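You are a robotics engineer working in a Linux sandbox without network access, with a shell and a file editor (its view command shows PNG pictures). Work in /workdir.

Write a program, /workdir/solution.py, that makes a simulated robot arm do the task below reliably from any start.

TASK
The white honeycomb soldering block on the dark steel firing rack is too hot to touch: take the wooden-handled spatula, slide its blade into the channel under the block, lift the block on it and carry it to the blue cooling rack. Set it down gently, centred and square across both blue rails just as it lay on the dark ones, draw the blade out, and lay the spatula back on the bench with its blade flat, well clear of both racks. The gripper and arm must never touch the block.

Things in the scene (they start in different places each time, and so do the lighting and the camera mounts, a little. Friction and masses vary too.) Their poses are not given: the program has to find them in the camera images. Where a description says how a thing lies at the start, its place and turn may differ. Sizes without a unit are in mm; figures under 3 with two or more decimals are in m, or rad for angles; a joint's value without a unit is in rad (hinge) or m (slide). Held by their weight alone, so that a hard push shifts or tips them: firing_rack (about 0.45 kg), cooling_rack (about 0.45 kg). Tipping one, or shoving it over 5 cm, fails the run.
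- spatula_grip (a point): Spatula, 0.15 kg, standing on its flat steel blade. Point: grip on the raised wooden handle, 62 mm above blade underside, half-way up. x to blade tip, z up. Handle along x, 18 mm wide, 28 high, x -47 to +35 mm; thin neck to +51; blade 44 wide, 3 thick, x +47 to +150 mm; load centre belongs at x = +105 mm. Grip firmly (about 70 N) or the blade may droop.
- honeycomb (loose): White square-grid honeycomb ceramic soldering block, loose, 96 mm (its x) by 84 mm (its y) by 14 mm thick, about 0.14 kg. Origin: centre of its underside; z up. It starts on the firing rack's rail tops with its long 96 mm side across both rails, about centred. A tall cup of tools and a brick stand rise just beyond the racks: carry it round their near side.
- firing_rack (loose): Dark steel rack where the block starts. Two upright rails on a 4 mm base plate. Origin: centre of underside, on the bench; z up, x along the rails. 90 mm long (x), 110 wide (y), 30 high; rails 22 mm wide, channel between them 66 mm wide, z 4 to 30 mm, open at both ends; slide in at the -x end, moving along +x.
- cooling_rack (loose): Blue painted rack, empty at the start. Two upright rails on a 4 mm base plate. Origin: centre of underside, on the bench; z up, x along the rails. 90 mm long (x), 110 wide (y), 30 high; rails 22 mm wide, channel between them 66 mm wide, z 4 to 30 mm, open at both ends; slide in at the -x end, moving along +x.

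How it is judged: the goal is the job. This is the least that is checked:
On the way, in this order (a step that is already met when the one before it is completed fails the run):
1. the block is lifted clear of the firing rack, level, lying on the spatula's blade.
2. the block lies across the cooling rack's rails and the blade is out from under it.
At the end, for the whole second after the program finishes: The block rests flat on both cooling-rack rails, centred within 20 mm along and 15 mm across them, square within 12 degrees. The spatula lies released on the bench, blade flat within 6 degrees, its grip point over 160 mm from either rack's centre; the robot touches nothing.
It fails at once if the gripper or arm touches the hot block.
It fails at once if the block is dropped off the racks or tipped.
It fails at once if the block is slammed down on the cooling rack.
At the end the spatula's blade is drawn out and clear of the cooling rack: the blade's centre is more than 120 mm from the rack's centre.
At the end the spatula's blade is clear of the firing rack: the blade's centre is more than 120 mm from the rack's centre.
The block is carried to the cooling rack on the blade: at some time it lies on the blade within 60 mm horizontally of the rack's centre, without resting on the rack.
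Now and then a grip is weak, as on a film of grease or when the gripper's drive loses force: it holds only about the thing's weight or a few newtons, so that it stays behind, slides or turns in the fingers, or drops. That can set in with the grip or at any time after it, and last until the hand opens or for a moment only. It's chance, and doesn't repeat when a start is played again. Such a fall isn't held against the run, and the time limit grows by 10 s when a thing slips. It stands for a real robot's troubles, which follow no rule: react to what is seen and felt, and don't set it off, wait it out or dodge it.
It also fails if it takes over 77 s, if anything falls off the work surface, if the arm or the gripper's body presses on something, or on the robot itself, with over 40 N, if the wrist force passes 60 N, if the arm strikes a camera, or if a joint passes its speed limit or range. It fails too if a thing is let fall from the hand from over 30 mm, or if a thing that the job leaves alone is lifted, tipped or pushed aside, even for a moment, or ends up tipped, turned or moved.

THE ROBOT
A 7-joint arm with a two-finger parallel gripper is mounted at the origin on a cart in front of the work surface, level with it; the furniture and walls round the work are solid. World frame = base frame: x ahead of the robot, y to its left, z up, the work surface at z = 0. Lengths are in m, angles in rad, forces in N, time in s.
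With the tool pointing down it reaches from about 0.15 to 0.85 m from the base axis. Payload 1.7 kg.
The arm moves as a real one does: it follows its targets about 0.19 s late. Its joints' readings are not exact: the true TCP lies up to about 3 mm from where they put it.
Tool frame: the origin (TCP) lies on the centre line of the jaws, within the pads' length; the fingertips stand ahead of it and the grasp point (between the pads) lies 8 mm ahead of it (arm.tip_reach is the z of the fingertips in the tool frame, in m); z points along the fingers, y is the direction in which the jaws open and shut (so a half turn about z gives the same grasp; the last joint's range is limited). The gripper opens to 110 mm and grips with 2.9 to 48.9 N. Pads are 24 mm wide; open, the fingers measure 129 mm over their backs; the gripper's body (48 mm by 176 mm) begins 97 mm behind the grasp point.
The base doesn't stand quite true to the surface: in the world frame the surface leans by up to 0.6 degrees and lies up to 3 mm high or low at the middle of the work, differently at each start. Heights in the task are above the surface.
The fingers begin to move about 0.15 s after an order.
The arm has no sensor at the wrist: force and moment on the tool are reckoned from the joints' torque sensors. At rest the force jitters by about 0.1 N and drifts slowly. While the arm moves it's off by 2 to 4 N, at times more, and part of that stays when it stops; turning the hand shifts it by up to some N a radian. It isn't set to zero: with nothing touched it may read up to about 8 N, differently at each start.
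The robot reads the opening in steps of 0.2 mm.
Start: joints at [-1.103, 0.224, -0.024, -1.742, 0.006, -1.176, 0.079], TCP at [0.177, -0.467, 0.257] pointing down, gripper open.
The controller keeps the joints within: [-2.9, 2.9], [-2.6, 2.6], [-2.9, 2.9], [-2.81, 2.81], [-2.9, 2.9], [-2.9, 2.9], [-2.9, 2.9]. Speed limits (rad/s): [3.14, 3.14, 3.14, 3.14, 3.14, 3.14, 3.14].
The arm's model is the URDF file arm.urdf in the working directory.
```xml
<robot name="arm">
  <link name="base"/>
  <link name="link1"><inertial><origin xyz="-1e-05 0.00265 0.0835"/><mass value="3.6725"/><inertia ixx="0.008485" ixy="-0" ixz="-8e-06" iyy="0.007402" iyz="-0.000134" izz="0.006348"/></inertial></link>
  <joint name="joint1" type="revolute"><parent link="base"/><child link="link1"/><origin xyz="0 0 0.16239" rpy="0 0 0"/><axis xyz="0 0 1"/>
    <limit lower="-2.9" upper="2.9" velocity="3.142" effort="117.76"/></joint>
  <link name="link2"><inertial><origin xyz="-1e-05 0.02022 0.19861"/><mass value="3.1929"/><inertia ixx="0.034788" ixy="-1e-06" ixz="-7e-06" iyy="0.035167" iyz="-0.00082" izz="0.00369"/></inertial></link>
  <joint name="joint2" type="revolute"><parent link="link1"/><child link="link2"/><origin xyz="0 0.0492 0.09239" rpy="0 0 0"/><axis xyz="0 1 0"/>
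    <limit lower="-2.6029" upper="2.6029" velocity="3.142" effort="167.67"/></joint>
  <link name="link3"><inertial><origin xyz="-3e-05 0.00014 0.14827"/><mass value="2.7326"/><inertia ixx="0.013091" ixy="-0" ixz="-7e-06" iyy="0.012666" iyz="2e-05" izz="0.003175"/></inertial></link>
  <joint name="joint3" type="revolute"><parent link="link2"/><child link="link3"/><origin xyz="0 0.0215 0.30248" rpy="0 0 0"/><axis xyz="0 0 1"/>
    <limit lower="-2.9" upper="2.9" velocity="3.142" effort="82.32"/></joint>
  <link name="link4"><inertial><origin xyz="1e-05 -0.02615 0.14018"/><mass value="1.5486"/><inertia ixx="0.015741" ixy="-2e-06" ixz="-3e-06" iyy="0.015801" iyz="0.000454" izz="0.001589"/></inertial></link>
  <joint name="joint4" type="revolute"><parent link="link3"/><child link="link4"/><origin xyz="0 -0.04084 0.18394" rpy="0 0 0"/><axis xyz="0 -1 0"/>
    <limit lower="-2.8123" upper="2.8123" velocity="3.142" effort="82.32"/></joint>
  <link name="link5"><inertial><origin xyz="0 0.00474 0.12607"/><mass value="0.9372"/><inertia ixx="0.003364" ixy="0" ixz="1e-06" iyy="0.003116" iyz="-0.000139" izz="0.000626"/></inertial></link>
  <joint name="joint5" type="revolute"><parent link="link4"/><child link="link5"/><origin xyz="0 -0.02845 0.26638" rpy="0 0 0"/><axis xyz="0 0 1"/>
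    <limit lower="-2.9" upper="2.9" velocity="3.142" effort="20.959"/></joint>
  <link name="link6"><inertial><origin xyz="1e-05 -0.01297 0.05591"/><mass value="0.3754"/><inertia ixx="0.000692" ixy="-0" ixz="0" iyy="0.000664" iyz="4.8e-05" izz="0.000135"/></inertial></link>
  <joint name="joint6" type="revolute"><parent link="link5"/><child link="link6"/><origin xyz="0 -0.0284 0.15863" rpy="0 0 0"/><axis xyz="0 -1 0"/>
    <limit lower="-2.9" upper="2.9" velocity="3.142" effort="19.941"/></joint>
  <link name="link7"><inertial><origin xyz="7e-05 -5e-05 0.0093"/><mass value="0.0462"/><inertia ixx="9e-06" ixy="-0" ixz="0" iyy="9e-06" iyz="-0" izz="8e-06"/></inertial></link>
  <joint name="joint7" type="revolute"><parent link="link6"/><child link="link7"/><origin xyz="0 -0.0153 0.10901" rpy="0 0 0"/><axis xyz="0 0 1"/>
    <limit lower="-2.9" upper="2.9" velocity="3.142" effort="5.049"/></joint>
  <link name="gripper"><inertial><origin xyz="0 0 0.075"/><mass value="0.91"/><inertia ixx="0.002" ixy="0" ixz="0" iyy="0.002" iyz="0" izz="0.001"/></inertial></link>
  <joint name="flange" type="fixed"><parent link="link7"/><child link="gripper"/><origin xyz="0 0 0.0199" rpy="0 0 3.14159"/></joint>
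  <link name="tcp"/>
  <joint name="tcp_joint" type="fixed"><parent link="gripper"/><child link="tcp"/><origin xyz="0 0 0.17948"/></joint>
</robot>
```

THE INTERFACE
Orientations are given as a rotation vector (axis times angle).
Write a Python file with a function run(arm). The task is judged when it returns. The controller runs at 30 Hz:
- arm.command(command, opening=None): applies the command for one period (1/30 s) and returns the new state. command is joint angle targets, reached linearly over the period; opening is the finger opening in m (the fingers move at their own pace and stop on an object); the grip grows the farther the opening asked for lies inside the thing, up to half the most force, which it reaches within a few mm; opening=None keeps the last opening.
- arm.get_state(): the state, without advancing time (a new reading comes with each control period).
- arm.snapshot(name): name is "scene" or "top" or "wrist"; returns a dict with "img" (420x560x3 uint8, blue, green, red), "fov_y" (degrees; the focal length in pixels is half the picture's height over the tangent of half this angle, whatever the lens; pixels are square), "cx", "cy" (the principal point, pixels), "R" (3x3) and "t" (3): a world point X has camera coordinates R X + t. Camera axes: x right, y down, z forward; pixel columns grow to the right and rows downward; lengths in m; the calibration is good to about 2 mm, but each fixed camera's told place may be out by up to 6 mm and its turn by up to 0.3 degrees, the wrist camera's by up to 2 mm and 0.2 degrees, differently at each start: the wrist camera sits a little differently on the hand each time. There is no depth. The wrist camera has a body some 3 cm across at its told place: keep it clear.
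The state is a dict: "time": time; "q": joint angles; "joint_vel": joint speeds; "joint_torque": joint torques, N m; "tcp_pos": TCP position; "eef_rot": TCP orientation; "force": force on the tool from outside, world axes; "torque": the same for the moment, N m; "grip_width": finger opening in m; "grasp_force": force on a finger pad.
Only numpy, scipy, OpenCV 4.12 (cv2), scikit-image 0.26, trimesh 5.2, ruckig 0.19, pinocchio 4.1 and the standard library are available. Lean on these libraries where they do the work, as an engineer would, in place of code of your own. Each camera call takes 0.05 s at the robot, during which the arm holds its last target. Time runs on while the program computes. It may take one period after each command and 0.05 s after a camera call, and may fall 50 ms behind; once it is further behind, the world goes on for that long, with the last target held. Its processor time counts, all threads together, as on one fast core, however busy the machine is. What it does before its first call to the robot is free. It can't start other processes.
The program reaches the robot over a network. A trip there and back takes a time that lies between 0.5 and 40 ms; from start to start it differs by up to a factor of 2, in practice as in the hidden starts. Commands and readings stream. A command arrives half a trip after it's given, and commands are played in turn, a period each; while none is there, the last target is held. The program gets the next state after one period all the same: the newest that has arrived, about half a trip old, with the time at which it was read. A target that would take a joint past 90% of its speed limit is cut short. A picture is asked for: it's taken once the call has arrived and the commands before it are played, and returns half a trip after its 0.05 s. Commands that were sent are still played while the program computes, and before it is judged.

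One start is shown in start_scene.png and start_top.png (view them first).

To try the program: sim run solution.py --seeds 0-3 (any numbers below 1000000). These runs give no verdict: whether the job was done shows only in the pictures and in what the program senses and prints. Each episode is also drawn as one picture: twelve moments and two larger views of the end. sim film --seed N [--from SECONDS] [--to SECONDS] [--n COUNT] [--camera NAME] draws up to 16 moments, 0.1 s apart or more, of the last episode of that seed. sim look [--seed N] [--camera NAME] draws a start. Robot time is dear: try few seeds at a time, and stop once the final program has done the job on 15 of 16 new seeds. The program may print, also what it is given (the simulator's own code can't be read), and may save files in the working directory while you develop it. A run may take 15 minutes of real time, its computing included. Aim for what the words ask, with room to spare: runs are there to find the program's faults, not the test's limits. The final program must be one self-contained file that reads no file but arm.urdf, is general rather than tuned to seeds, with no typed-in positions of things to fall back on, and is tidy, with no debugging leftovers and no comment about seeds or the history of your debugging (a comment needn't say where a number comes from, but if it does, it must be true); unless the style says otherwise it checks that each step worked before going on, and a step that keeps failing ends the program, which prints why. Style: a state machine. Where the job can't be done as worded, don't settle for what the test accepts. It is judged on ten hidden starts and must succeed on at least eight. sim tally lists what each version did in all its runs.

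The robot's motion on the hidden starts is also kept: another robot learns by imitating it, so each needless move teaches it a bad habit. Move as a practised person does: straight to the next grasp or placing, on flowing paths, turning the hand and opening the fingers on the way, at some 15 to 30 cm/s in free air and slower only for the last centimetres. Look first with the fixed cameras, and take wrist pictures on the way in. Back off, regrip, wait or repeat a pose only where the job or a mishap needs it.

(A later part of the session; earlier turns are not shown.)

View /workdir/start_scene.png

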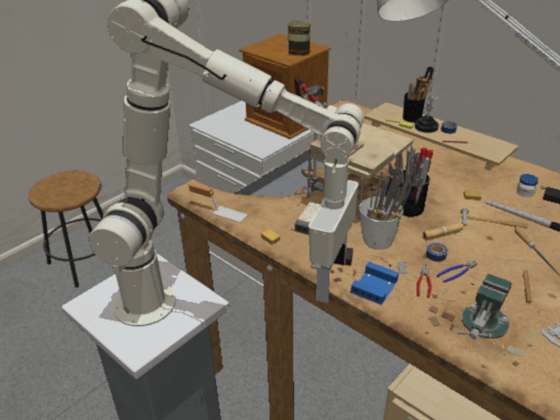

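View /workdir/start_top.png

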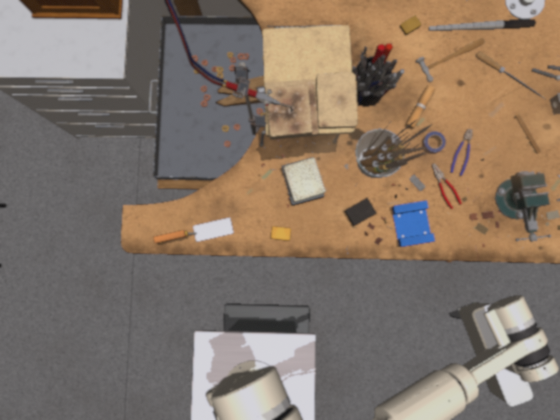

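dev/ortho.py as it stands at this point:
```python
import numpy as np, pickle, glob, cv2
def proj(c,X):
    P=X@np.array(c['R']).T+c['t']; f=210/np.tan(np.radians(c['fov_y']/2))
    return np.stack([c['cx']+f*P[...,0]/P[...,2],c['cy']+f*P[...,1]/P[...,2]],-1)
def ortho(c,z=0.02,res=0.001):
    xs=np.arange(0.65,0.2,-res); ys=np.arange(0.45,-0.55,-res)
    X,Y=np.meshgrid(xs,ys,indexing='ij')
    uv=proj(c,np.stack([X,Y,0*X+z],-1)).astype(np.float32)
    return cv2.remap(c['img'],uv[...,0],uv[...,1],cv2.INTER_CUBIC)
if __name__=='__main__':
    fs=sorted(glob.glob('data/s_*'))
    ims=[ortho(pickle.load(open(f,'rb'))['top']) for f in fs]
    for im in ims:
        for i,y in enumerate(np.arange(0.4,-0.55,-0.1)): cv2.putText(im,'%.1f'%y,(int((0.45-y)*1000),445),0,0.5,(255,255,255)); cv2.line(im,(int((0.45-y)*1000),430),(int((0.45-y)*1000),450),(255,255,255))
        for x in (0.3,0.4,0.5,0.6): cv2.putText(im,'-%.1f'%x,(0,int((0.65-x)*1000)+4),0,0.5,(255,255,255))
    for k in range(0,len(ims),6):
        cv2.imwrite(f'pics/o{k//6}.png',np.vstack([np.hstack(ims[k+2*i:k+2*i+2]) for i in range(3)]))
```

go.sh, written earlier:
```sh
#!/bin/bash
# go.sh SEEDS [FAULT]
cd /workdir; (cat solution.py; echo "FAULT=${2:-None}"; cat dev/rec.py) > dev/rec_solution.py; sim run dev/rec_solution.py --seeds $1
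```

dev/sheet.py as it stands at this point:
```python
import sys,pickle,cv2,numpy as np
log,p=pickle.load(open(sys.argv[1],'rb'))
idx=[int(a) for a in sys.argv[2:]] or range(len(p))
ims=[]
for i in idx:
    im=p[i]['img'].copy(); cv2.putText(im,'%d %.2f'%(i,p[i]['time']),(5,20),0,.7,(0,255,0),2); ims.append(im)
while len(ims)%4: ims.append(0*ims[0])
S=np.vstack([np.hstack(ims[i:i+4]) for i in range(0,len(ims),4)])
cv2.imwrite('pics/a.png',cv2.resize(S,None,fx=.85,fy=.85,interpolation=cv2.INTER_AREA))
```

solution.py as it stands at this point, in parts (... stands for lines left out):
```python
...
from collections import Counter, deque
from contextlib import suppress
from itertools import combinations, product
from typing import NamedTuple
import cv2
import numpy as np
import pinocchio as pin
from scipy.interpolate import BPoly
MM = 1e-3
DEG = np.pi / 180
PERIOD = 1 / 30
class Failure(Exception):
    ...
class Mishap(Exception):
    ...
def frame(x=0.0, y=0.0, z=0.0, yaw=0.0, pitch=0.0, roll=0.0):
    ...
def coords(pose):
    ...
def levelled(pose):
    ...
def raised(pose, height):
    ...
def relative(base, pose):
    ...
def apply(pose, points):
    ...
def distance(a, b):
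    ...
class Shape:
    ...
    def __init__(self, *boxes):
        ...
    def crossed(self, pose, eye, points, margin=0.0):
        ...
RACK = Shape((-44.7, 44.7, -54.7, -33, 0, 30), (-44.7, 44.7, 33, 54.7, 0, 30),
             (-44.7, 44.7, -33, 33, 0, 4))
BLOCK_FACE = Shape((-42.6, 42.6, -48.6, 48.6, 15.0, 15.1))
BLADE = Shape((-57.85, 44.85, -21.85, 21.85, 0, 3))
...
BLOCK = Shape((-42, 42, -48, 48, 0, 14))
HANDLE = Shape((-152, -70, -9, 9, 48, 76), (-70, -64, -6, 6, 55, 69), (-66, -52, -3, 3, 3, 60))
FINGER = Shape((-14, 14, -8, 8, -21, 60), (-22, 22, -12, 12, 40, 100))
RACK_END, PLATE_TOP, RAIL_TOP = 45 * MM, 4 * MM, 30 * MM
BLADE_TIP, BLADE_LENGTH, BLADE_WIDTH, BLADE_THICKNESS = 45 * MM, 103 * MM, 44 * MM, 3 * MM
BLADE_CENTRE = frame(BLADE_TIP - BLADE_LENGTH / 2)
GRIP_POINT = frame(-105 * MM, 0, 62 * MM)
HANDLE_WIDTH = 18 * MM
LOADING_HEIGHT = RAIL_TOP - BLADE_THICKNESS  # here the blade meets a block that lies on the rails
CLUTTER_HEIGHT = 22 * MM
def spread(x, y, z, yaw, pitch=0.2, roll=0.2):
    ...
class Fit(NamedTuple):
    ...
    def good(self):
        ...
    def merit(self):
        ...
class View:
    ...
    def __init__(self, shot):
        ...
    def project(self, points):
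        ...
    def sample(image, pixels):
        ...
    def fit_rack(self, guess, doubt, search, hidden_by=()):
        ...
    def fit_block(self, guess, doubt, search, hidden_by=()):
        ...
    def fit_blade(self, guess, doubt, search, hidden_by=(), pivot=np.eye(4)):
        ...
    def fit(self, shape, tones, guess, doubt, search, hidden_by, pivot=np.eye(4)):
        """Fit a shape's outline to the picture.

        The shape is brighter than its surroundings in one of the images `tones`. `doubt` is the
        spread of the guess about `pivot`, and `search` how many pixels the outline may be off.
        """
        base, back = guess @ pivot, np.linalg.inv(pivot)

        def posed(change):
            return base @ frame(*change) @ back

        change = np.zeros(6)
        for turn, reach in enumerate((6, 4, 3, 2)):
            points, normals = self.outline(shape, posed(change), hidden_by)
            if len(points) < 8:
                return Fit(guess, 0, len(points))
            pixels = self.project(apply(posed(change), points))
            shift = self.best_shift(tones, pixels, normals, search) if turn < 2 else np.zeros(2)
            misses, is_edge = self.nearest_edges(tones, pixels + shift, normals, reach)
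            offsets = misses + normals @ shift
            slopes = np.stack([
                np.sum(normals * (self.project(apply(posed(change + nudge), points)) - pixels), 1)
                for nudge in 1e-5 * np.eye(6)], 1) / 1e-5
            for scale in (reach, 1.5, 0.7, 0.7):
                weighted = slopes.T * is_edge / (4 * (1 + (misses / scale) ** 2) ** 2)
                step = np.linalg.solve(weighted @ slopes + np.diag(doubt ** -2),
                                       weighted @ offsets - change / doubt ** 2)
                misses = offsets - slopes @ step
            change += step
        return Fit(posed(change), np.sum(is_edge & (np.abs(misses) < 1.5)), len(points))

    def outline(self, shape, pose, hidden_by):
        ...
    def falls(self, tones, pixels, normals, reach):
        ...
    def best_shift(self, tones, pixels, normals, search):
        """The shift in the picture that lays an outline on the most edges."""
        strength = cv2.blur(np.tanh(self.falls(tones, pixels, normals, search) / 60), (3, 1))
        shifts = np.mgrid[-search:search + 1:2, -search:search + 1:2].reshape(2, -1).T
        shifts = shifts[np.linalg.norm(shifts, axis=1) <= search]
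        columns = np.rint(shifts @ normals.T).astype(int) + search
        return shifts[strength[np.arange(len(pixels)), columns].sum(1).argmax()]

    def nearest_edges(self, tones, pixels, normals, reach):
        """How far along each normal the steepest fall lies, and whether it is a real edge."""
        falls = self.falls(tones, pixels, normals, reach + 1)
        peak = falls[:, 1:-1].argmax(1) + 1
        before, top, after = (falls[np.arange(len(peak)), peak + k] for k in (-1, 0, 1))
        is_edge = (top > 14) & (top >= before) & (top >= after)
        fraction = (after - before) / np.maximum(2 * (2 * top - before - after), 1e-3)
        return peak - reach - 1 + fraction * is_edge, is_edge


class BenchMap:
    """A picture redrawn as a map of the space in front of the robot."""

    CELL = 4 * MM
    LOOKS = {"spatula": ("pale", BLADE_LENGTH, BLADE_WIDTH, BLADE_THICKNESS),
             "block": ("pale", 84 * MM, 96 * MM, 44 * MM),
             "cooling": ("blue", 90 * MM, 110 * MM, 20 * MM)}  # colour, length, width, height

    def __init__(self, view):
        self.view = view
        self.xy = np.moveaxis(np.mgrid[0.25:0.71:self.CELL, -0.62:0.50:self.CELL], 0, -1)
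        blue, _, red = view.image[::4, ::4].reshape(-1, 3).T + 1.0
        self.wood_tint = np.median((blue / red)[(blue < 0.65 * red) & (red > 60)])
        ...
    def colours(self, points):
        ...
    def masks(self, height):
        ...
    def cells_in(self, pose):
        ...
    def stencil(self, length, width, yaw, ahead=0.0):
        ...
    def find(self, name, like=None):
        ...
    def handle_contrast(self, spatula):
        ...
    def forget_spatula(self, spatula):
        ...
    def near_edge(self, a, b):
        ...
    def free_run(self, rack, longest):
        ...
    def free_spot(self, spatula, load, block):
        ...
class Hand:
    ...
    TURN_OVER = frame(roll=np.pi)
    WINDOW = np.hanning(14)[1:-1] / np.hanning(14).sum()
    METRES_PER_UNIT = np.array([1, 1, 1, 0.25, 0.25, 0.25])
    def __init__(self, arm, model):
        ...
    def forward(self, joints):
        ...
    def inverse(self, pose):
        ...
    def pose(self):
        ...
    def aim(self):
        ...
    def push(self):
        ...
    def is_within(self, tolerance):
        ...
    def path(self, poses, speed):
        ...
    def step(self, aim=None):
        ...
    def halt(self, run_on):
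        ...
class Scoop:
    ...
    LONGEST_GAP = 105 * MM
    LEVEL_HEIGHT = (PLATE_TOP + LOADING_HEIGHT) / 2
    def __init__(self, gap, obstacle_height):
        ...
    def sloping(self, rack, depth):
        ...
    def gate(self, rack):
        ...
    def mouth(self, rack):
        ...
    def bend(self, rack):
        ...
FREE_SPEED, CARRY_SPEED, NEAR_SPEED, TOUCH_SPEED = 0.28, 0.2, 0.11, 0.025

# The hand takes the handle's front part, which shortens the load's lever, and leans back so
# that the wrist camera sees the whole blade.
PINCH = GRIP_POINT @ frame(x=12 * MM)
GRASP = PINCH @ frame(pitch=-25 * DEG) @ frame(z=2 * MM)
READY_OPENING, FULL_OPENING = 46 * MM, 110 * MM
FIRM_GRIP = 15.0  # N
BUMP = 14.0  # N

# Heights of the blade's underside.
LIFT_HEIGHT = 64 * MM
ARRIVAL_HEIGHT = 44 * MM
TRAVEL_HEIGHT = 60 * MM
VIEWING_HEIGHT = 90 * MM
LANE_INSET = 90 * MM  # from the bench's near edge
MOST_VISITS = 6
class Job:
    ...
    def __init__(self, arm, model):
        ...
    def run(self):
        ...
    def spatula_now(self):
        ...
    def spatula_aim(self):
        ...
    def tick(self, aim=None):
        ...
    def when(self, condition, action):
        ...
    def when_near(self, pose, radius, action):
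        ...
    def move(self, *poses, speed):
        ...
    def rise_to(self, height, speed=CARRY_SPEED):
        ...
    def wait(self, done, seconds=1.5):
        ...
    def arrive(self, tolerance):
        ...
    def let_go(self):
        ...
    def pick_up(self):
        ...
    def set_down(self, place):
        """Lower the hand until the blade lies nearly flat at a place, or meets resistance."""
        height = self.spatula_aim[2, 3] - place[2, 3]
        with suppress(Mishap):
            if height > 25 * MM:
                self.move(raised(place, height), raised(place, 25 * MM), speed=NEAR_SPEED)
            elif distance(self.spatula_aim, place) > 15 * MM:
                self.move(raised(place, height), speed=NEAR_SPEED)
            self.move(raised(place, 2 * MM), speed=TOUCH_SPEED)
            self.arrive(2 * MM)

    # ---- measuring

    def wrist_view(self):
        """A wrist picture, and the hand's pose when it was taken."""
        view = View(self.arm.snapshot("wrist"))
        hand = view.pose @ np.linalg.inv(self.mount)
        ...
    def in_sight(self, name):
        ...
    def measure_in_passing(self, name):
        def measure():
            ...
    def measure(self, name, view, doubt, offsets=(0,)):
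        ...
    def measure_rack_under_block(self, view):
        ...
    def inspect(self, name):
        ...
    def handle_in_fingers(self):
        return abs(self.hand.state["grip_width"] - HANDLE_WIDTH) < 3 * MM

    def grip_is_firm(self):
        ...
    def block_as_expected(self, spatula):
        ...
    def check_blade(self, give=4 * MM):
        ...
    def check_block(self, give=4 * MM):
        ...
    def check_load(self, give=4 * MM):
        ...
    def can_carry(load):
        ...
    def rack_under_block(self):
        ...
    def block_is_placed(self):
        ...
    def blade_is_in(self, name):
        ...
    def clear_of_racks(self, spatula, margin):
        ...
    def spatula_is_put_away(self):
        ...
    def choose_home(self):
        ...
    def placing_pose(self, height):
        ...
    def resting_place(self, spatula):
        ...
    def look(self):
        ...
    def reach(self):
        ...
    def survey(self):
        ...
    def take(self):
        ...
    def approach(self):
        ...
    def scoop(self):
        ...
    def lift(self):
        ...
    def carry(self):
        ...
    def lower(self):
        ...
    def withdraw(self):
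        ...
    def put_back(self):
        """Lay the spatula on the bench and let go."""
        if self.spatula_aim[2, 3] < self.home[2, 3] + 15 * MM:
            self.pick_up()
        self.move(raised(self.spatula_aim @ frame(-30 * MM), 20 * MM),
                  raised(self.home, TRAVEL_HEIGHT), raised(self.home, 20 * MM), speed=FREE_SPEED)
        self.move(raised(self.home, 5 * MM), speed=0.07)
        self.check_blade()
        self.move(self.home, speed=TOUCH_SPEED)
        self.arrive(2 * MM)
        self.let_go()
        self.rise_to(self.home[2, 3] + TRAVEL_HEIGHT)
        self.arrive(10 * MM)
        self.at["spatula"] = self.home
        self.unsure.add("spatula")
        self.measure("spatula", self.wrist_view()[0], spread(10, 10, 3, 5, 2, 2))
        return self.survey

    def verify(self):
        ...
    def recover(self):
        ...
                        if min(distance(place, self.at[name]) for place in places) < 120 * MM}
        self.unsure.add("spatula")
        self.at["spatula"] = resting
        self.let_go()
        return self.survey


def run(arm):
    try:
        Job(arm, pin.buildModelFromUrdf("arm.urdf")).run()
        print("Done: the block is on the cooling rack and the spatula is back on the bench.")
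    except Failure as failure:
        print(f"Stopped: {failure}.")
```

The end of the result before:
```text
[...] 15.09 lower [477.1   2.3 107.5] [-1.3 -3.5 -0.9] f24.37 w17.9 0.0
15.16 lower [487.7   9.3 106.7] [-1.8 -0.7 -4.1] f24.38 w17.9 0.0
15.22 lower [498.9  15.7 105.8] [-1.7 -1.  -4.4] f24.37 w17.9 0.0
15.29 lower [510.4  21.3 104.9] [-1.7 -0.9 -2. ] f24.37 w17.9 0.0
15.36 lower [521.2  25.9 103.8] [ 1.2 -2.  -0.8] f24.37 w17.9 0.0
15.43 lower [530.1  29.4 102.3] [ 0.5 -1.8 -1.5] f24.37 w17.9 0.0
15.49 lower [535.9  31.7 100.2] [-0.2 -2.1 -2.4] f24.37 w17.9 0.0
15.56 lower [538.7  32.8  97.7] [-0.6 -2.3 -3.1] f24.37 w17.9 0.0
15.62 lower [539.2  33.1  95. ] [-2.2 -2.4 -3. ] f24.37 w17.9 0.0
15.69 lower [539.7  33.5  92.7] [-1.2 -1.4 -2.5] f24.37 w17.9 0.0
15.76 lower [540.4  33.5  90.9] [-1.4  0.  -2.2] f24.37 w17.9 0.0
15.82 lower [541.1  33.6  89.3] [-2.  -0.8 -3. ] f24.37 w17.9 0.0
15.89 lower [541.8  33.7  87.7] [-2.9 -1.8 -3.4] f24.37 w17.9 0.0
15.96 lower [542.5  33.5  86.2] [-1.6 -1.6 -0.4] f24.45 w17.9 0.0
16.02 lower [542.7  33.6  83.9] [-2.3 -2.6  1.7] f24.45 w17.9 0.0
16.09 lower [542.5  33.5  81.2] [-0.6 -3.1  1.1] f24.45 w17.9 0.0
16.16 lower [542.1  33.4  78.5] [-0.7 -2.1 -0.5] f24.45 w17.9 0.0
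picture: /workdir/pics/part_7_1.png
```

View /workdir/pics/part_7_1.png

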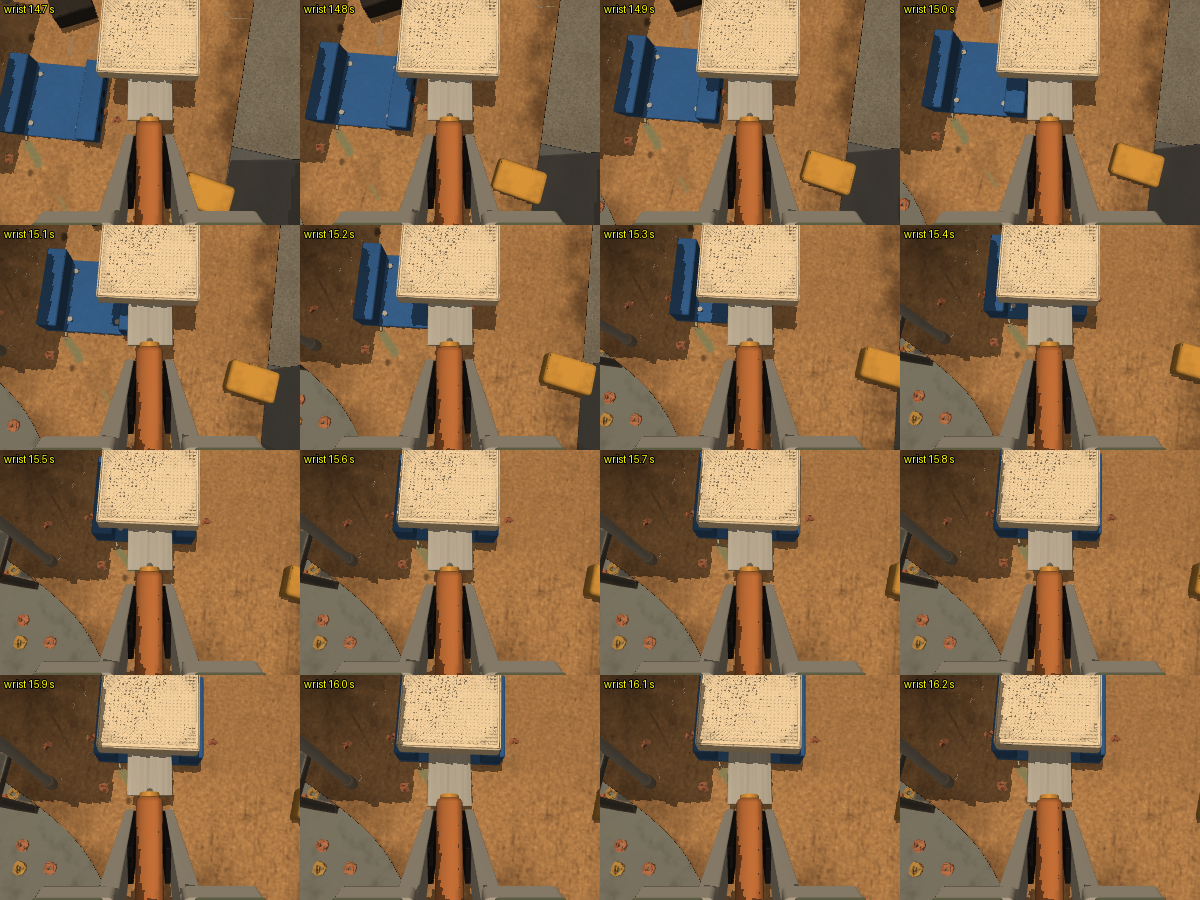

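```bash
cd /workdir; python3 - <<'E'
import pickle,numpy as np,glob,os
for n,a,b in (('390621432',5.0,6.2),('854862032',13.0,14.3),('332972082',15.8,16.4)):
    log,p=pickle.load(open(f'data/r_{n}.pkl','rb'))
    print(n,' '.join('%.2f:%.3f'%(s['time'],s['grasp_force']) for s in log if a<s['time']<b))
for f in sorted(glob.glob('data/r_*.txt'),key=os.path.getmtime)[:11]:
    log,p=pickle.load(open(f[:-3]+'pkl','rb')); d={}
    for s in log:
        if s['holding']: d.setdefault(s['state'],[]).append(s['grasp_force'])
    print(f[7:16],' '.join('%s %.2f-%.2f'%(k[:4],min(v),max(v)) for k,v in d.items()))
E
```

```text
390621432 5.02:0.591 5.05:24.442 5.16:24.443 5.19:24.442 5.22:22.485 5.26:21.153 5.29:20.845 5.33:20.771 5.36:20.753 5.39:20.749 5.42:20.748 5.46:20.748 5.49:20.748 5.53:20.748 5.56:20.748 5.59:24.450 5.71:24.450 5.74:24.450 5.78:24.450 5.81:24.451 5.84:24.450 5.88:24.451 5.91:24.450 5.94:24.450 5.97:24.450 6.01:24.450 6.04:24.450 6.08:24.450 6.11:24.450 6.14:24.450 6.17:24.450
854862032 13.01:24.363 13.04:24.362 13.07:24.359 13.11:24.358 13.14:24.358 13.18:24.357 13.21:24.357 13.24:24.357 13.28:24.359 13.31:24.363 13.34:24.374 13.38:24.384 13.41:24.377 13.44:24.378 13.47:24.386 13.51:24.448 13.54:24.454 13.57:24.450 13.61:24.450 13.64:24.451 13.68:24.450 13.71:24.450 13.74:24.450 13.78:24.450 13.81:24.450 13.84:24.450 13.88:24.450 13.91:24.450 13.94:24.450 13.97:24.450 14.09:24.450 14.12:24.450 14.16:24.450 14.19:24.450 14.22:24.450 14.26:24.450 14.29:24.450
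332972082 15.82:24.375 15.86:24.375 15.89:24.375 15.93:24.455 15.96:24.450 15.99:24.448 16.02:24.450 16.06:24.450 16.09:24.450 16.12:24.450 16.16:24.450 16.27:24.450 16.31:24.450 16.34:24.450 16.38:24.450
456183273 appr 24.27-24.29 scoo 24.29-24.29 lift 24.29-24.39 carr 24.39-24.39 lowe 24.39-24.39 with 24.39-24.39 put_ 24.38-24.39
482104804 appr 24.33-24.34 scoo 24.34-24.34 lift 24.34-24.34 carr 24.33-24.34 lowe 24.33-24.34 with 24.34-24.34 put_ 24.34-24.34
527910864 appr 24.29-24.31 scoo 24.29-24.29 lift 24.29-24.30 carr 24.29-24.29 lowe 24.29-24.29 with 24.29-24.29 put_ 24.29-24.29
528160869 appr 24.44-24.44 scoo 24.44-24.44 lift 24.44-24.44 carr 24.44-24.44 lowe 24.44-24.44 with 24.44-24.44 put_ 24.44-24.44
528652279 appr 24.26-24.29 scoo 24.26-24.26 lift 24.26-24.26 carr 24.26-24.27 lowe 24.26-24.27 with 24.26-24.26 put_ 24.26-24.27
533189175 appr 24.32-24.33 scoo 24.32-24.32 lift 24.32-24.37 carr 24.37-24.37 lowe 24.37-24.37 with 24.37-24.37 put_ 24.37-24.37
543565609 appr 24.41-24.42 scoo 24.41-24.41 lift 24.41-24.42 carr 24.41-24.41 lowe 24.41-24.41 with 24.41-24.41 put_ 24.41-24.41
545755327 appr 13.75-24.45 scoo 24.45-24.45 lift 24.45-24.45 carr 24.45-24.45 lowe 24.45-24.45 with 24.45-24.45 put_ 24.45-24.45
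669923674 appr 24.43-24.43 scoo 24.43-24.43 lift 24.43-24.43 carr 24.43-24.43 lowe 24.43-24.43 with 24.43-24.43 put_ 24.43-24.43
711503175 appr 13.72-24.29 scoo 24.27-24.27 lift 24.27-24.36 carr 24.36-24.37 lowe 24.36-24.37 with 24.37-24.37 put_ 24.37-24.37
744423851 appr 24.29-24.30 scoo 24.29-24.29 lift 24.29-24.40 carr 10.65-24.39 lowe 24.38-24.39 with 24.38-24.39 put_ 24.38-24.39
```

```bash
cd /workdir; cp solution.py dev/sol_old.py; python3 - <<'E'
s=open('solution.py').read()
def rep(a,b):
    global s
    assert s.count(a)==1,(s.count(a),a)
    s=s.replace(a,b)
def between(a,b,new):
    global s
    i=s.index(a); j=s.index(b,i); s=s[:i]+new+s[j:]
between("    def nearest_edges(","class BenchMap:",'''    def nearest_edges(self, tones, pixels, normals, reach):
        """The steepest fall within reach along each normal.

        Returns how far off its middle lies, how blurred it is (1 if sharp) and whether it is
        steep enough for an edge.
        """
        steps = np.arange(-reach - 4, reach + 5)
        falls = self.falls(tones, pixels, normals, reach + 4)
        rows, peak = np.arange(len(pixels)), falls[:, 4:-4].argmax(1) + 4
        top = falls[rows, peak]
        excess = falls - 0.4 * top[:, None]
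        stretch = np.cumsum(excess <= 0, axis=1)
        excess *= (stretch == stretch[rows, peak][:, None]) & (excess > 0)
        middle = excess @ steps / (excess.sum(1) + 1e-6)
        return middle, np.maximum(np.count_nonzero(excess, axis=1) / 2.5, 1), top > 12


''')
rep("misses, is_edge = self.nearest_edges","misses, blur, is_edge = self.nearest_edges")
rep("weighted = slopes.T * is_edge / (4 * (1 + (misses / scale) ** 2) ** 2)","weighted = slopes.T * is_edge / (2 * blur * (1 + (misses / blur / scale) ** 2)) ** 2")
rep("np.abs(misses) < 1.5)","np.abs(misses) < 0.5 + blur)")
rep("FIRM_GRIP = 15.0","FIRM_GRIP = 22.5")
rep('''        with suppress(Mishap):
''','''        self.when(lambda: not self.handle_in_fingers(), self.lose_spatula)
        with suppress(Mishap):
''')
rep('''            self.arrive(2 * MM)

    # ---- measuring''','''            self.arrive(2 * MM)
        self.cues.clear()

    def lose_spatula(self):
        self.hand.halt(run_on=0.0)
        raise Mishap("the spatula has left the fingers")

    # ---- measuring''')
rep('''        return abs(self.hand.state["grip_width"] - HANDLE_WIDTH) < 3 * MM
''','''        return abs(self.hand.state["grip_width"] - HANDLE_WIDTH) < 2 * MM
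''')
open('solution.py','w').write(s)
E
cat > dev/t9.py <<'E'
import sys; sys.path[:0]=['.','dev']
import importlib,pickle,glob,lib,numpy as np,cv2,time
np.set_printoptions(precision=1,suppress=True,linewidth=200)
for mod in('sol_old','solution'):
  S=importlib.import_module(mod); globals().update(vars(S)); rng=np.random.default_rng(0); res={}; T=[]
  for fn in sorted(glob.glob('data/r_*.txt'))[::2]+['data/r_390621432.txt']:
    log,p=pickle.load(open(fn[:-3]+'pkl','rb'))
    mount=relative(lib.fk(log[0]['q'])@Hand.TURN_OVER,View(p[0]).pose)
    tk=[s for s in log if s['state']=='take'][0]; at=tk['at']
    for c in p[2:]:
        if c['time']>tk['time']+.05: break
        ref={}
        for B in (0,3,6,9):
            if '390621432' in fn and B: continue
            img=np.uint8(np.mean([cv2.warpAffine(c['img'],np.float32([[1,0,-.25*d],[0,1,d]]),(560,420),borderMode=cv2.BORDER_REPLICATE) for d in np.linspace(-B/2,B/2,4)],0)) if B else c['img']
            v=View(dict(c,img=img)); H=v.pose@np.linalg.inv(mount); v.obstructions=[(FINGER,H@frame(y=y)) for y in(-.061,.061)]
            for n,f in(('block',v.fit_block),('cooling',v.fit_rack),('spatula',v.fit_blade)):
                u=v.project(at[n][:3,3])
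                if not(90<u[0]<470 and 55<u[1]<(300 if n=='spatula' else 200)): continue
                for k in range(3):
                    g=frame(*rng.uniform(-.01,.01,2),rng.uniform(-.003,.008))@at[n]@frame(yaw=rng.uniform(-4,4)*DEG)
                    t=time.process_time(); r=f(g,spread(15,15,5,6),32); T.append(time.process_time()-t)
                    if '390621432' in fn:
                        if k==0: print('  real',n,coords(r.pose)[:3]*1e3,r.matched,r.visible)
                        continue
                    ref.setdefault(n,r.pose)
                    res.setdefault((n,B),[]).append(np.r_[coords(relative(ref[n] if B else at[n],r.pose))[:3]*1e3,r.matched/r.visible])
  print(mod,'ms',np.mean(T)*1e3)
  for k in sorted(res):
    R=np.array(res[k]); g=R[:,3]>=.65; print('  ',k,'good %d/%d'%(g.sum(),len(R)),'median',np.median(R[g,:3],0),'max',np.abs(R[g,:3]).max(0),'q %.2f'%np.median(R[:,3]))
E
python3 dev/t9.py
```

```text
  real cooling [ 452.5 -317.   -10.3] 153 180
  real block [537.2 -90.1  22.2] 103 128
  real block [537.4 -87.2  22.5] 117 142
  real spatula [452.5 136.1  -6.8] 98 107
  real cooling [ 452.5 -317.   -10.4] 150 180
  real block [537.1 -90.   22.5] 100 128
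  real block [537.5 -87.3  22.1] 118 142
  real spatula [452.5 136.2  -6.8] 96 107
sol_old ms 7.11162339351852
   ('block', 0) good 33/33 median [-0.  0. -0.] max [ 4.1  6.4 12.7] q 0.99
   ('block', 3) good 33/33 median [-0.3  0.1 -0.1] max [0.8 0.4 1.4] q 0.96
   ('block', 6) good 33/33 median [ 0.3 -0.   0.1] max [0.9 0.4 1.9] q 0.91
   ('block', 9) good 33/33 median [ 1.2 -0.2  0.6] max [2.5 1.  3.9] q 0.92
   ('cooling', 0) good 36/36 median [ 0.   0.  -0.1] max [0.5 6.1 4. ] q 0.99
   ('cooling', 3) good 36/36 median [ 0.1  0.2 -0.6] max [0.3 0.4 1.1] q 0.96
   ('cooling', 6) good 34/36 median [ 1.4  0.1 -0.4] max [1.9 0.7 1.6] q 0.78
   ('cooling', 9) good 36/36 median [ 1.5  0.2 -0.7] max [3.6 0.9 2.3] q 0.84
   ('spatula', 0) good 32/33 median [-0.  -0.   0.2] max [0.2 0.3 3. ] q 0.98
   ('spatula', 3) good 33/33 median [ 0.  -0.   0.9] max [17.8  0.1  1.5] q 0.99
   ('spatula', 6) good 33/33 median [ 1.6 -0.   0.1] max [19.4  0.1  1.4] q 0.91
   ('spatula', 9) good 33/33 median [ 2.9 -0.   0.6] max [20.4  0.3  3.1] q 0.87
  real cooling [ 452.4 -316.4   -8.4] 174 180
  real block [537.2 -90.   22.4] 113 128
  real block [537.3 -87.3  22.7] 139 142
  real spatula [452.4 136.2  -6.8] 100 107
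  real cooling [ 452.5 -316.5   -8.7] 171 180
  real block [537.2 -89.6  22.7] 119 128
  real block [537.4 -87.4  22.4] 139 142
  real spatula [452.4 136.3  -7. ] 96 107
solution ms 7.4898030185185105
   ('block', 0) good 33/33 median [ 0.   0.  -0.2] max [0.5 0.3 1.4] q 1.00
   ('block', 3) good 33/33 median [ 0.  -0.  -0.1] max [0.5 0.4 1.3] q 1.00
   ('block', 6) good 33/33 median [ 0.1 -0.   0.1] max [0.7 0.5 1.9] q 1.00
   ('block', 9) good 33/33 median [ 1.1 -0.2  0.1] max [1.6 0.5 1.9] q 0.99
   ('cooling', 0) good 36/36 median [ 0.   0.  -0.1] max [0.5 6.1 4.1] q 0.99
   ('cooling', 3) good 36/36 median [ 0.   0.1 -0.4] max [0.2 0.4 0.8] q 0.99
   ('cooling', 6) good 36/36 median [ 0.2  0.1 -0.4] max [0.4 0.5 1.3] q 0.97
   ('cooling', 9) good 36/36 median [ 0.2  0.1 -0.4] max [3.4 0.8 1.9] q 0.96
   ('spatula', 0) good 33/33 median [-0.  -0.   0.3] max [0.3 0.3 2.2] q 0.98
   ('spatula', 3) good 33/33 median [-0.  -0.   0.6] max [0.2 0.2 1.4] q 0.99
   ('spatula', 6) good 33/33 median [-0.1 -0.   1.1] max [0.2 0.1 2.2] q 0.98
   ('spatula', 9) good 33/33 median [ 0.1 -0.   0.5] max [8.6 0.2 3.4] q 0.88
```

```bash
cd /workdir; python3 - <<'E'
s=open('solution.py').read()
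i=s.index('def run(arm):')
s=s[:i]+'''def run(arm):
    job = Job(arm, pin.buildModelFromUrdf("arm.urdf"))
    try:
        job.run()
    except Failure as failure:
        print(f"Stopped: {failure}.")
        return
    along, across, _, turn, _, _ = coords(relative(job.at["cooling"], job.at["block"]))
    clearance = min(distance(job.at["spatula"] @ BLADE_CENTRE, job.at[rack])
                    for rack in ("firing", "cooling"))
    print(f"Done: the block is {along / MM:+.1f} mm along, {across / MM:+.1f} mm across and "
          f"{turn / DEG:+.1f} degrees off the cooling rack's centre; "
          f"the blade lies {clearance / MM:.0f} mm from the nearer rack.")
'''
open('solution.py','w').write(s)
E
dev/go.sh 20-27 | grep -v -e printed -e drawn; F=$(ls -tr data/r_*.pkl | tail -8); python3 dev/ana.py $F; cat > dev/diff.py <<'E'
import sys,pickle,cv2,numpy as np
sys.path.insert(0,'dev'); from ortho import ortho
rows=[]
for f in sys.argv[1:]:
    _,p=pickle.load(open(f,'rb')); t=[c for c in p if c['name']=='top']
    a,b=[ortho(c,res=.002)[:165] for c in (t[0],t[-1])]
    rows.append(np.hstack([a,b,cv2.convertScaleAbs(cv2.absdiff(a,b),alpha=4)]))
cv2.imwrite('pics/a.png',np.vstack(rows))
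E
python3 dev/diff.py $F
```

View /workdir/pics/a.png

View /workdir/pics/b.png

```text
seed 20: ran (16.92 s, 0.2 s of it while the program computed)
  peaks (forces smoothed over 0.04 s; joint_speed as a share of its limit): {'wrist_N': 3.66, 'joint_speed': 0.35}
    Done: the block is -0.6 mm along, +0.9 mm across and -0.1 degrees off the cooling rack's centre; the blade lies 208 mm from the nearer rack.
    data/r_548644945 minq 0.99 {'firing': 'd8 p9.1 m16.1', 'cooling': 'd8 p9.1 m16.1'}
    on firing [-0.9 1.0 29.9 | -1.4 -0.1 0.1] load [-0.4 0.4 2.5 | -1.5 -0.1 -0.0] on cooling [-0.6 0.9 29.9 | -0.1 -0.2 0.0]
seed 21: ran (18.79 s, 0.23 s of it while the program computed)
  peaks (forces smoothed over 0.04 s; joint_speed as a share of its limit): {'wrist_N': 3.13, 'joint_speed': 0.43}
    5.2 s, approach: the grip gave way
    Done: the block is -0.9 mm along, +1.0 mm across and +0.2 degrees off the cooling rack's centre; the blade lies 264 mm from the nearer rack.
    data/r_549586639 minq 0.71 {'firing': 'd8 p9.1 m16.1', 'cooling': 'd8 p9.1 m16.1'}
    on firing [1.2 -2.3 30.0 | 2.7 0.0 -0.1] load [-0.5 -2.1 3.0 | 2.7 -0.1 -0.1] on cooling [-0.9 1.0 30.0 | 0.2 -0.1 -0.4]
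seed 22: ran (17.67 s, 0.21 s of it while the program computed)
  peaks (forces smoothed over 0.04 s; joint_speed as a share of its limit): {'wrist_N': 3.96, 'joint_speed': 0.4}
    Done: the block is -0.3 mm along, +0.6 mm across and -0.1 degrees off the cooling rack's centre; the blade lies 299 mm from the nearer rack.
    data/r_551415337 minq 0.98 {'firing': 'd8 p9.1 m16.1', 'cooling': 'd8 p9.1 m16.1'}
    on firing [0.1 0.9 29.9 | -0.3 -0.0 -0.1] load [-0.1 0.8 2.8 | -0.4 -0.2 -0.0] on cooling [-0.3 0.6 30.0 | -0.1 -0.1 -0.1]
seed 23: ran (17.8 s, 0.22 s of it while the program computed)
  peaks (forces smoothed over 0.04 s; joint_speed as a share of its limit): {'wrist_N': 3.63, 'joint_speed': 0.38}
    Done: the block is +0.6 mm along, +1.8 mm across and +0.1 degrees off the cooling rack's centre; the blade lies 170 mm from the nearer rack.
    data/r_549838051 minq 0.98 {'firing': 'd8 p9.1 m16.1', 'cooling': 'd8 p9.1 m16.1'}
    on firing [-0.7 -0.7 30.0 | -2.8 -0.0 0.0] load [0.6 -0.4 1.8 | -2.7 -0.1 -0.0] on cooling [0.6 1.8 30.0 | 0.1 -0.1 -0.0]
seed 24: ran (21.01 s, 0.22 s of it while the program computed)
  peaks (forces smoothed over 0.04 s; joint_speed as a share of its limit): {'wrist_N': 3.15, 'joint_speed': 0.42}
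    5.4 s, approach: the spatula has shifted in the fingers
    Done: the block is -0.5 mm along, +1.2 mm across and -0.3 degrees off the cooling rack's centre; the blade lies 261 mm from the nearer rack.
    data/r_574289370 minq 0.68 {'firing': 'd8 p9.1 m16.1', 'cooling': 'd8 p9.1 m16.1'}
    on firing [3.1 1.6 29.9 | 2.3 0.2 0.0] load [-0.2 1.4 2.5 | 2.5 0.2 -0.0] on cooling [-0.5 1.2 30.0 | -0.3 0.4 0.0]
seed 25: ran (17.22 s, 0.23 s of it while the program computed)
  peaks (forces smoothed over 0.04 s; joint_speed as a share of its limit): {'wrist_N': 3.65, 'joint_speed': 0.42}
    Done: the block is -0.2 mm along, +1.2 mm across and +0.1 degrees off the cooling rack's centre; the blade lies 220 mm from the nearer rack.
    data/r_570795142 minq 0.98 {'firing': 'd8 p9.1 m16.1', 'cooling': 'd8 p9.1 m16.1'}
    on firing [-3.1 2.3 30.0 | -1.0 -0.0 -0.0] load [-0.0 2.6 1.8 | -0.9 -0.0 -0.1] on cooling [-0.2 1.2 29.9 | 0.1 0.0 -0.3]
seed 26: ran (17.01 s, 0.21 s of it while the program computed)
  peaks (forces smoothed over 0.04 s; joint_speed as a share of its limit): {'wrist_N': 4.67, 'joint_speed': 0.39}
    Done: the block is -2.8 mm along, +4.8 mm across and +0.2 degrees off the cooling rack's centre; the blade lies 169 mm from the nearer rack.
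    data/r_572872862 minq 0.86 {'firing': 'd8 p9.1 m16.1', 'cooling': 'd8 p9.1 m16.1'}
    on firing [-3.9 -0.0 30.0 | 2.4 0.0 0.0] load [6.3 -0.6 2.7 | 2.4 -0.2 -0.0] on cooling [-2.8 4.8 30.0 | 0.2 -0.4 0.0]
seed 27: ran (24.17 s, 0.25 s of it while the program computed)
  peaks (forces smoothed over 0.04 s; joint_speed as a share of its limit): {'wrist_N': 5.55, 'joint_speed': 0.42}
    4.7 s, approach: the grip gave way
    7.2 s, approach: the grip gave way
    Done: the block is -0.4 mm along, +0.5 mm across and -0.0 degrees off the cooling rack's centre; the blade lies 167 mm from the nearer rack.
    data/r_577868135 minq 0.24 {'firing': 'd8 p9.1 m16.1', 'cooling': 'd8 p9.1 m16.1'}
    on firing [4.4 -1.0 30.0 | 2.0 0.1 0.0] load [-0.5 -0.7 2.5 | 1.8 0.2 -0.0] on cooling [-0.4 0.5 30.0 | -0.0 0.4 0.0]
8 run
548644945 appr:c 21 scoo:f 10 scoo:b 7 lift:f 9 cup 32 edge 98 carr:f 23 carr:c 19 lowe:c 9 with:c 8 with:b 9 put_:c 13 put_:b 13 | touch 34 mm/s gf 24.4
549586639 scoo:f 10 scoo:b 8 lift:f 10 cup 72 edge 67 carr:f 21 carr:c 19 lowe:c 6 with:c 6 with:b 9 put_:c 14 put_:b 14 | touch 31 mm/s gf 20.3
549838051 appr:b 30 scoo:f 10 scoo:b 8 lift:f 10 cup 58 edge 92 carr:f 21 carr:c 19 lowe:c 8 with:c 7 with:b 9 put_:f 13 put_:c 14 put_:b 15 | touch 33 mm/s gf 24.4
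551415337 appr:c 16 scoo:f 10 scoo:b 7 lift:f 10 cup 59 edge 73 carr:f 23 carr:c 20 lowe:c 9 with:c 8 with:b 9 put_:c 14 put_:b 13 | touch 32 mm/s gf 24.4
570795142 scoo:f 11 scoo:b 8 lift:f 10 cup 57 edge 80 carr:f 21 carr:c 19 lowe:c 8 with:c 7 with:b 9 put_:f 22 put_:c 14 put_:b 14 | touch 34 mm/s gf 24.3
572872862 appr:f 9 appr:b 9 scoo:f 11 scoo:b 8 lift:f 10 cup 20 edge 95 carr:f 24 carr:c 19 lowe:c 8 with:c 3 with:b 10 put_:f 16 put_:c 13 put_:b 11 | touch 38 mm/s gf 24.4
574289370 scoo:f 9 scoo:b 8 lift:f 9 cup 57 edge 86 carr:f 21 carr:c 17 lowe:c 6 with:c 7 with:b 9 put_:c 15 put_:b 15 | touch 36 mm/s gf 24.2
577868135 appr:c 9 scoo:f 10 scoo:b 8 lift:f 10 cup 65 edge 76 carr:f 22 carr:c 19 lowe:c 8 with:c 9 with:b 9 put_:c 14 put_:b 14 | touch 36 mm/s gf 10.3
```

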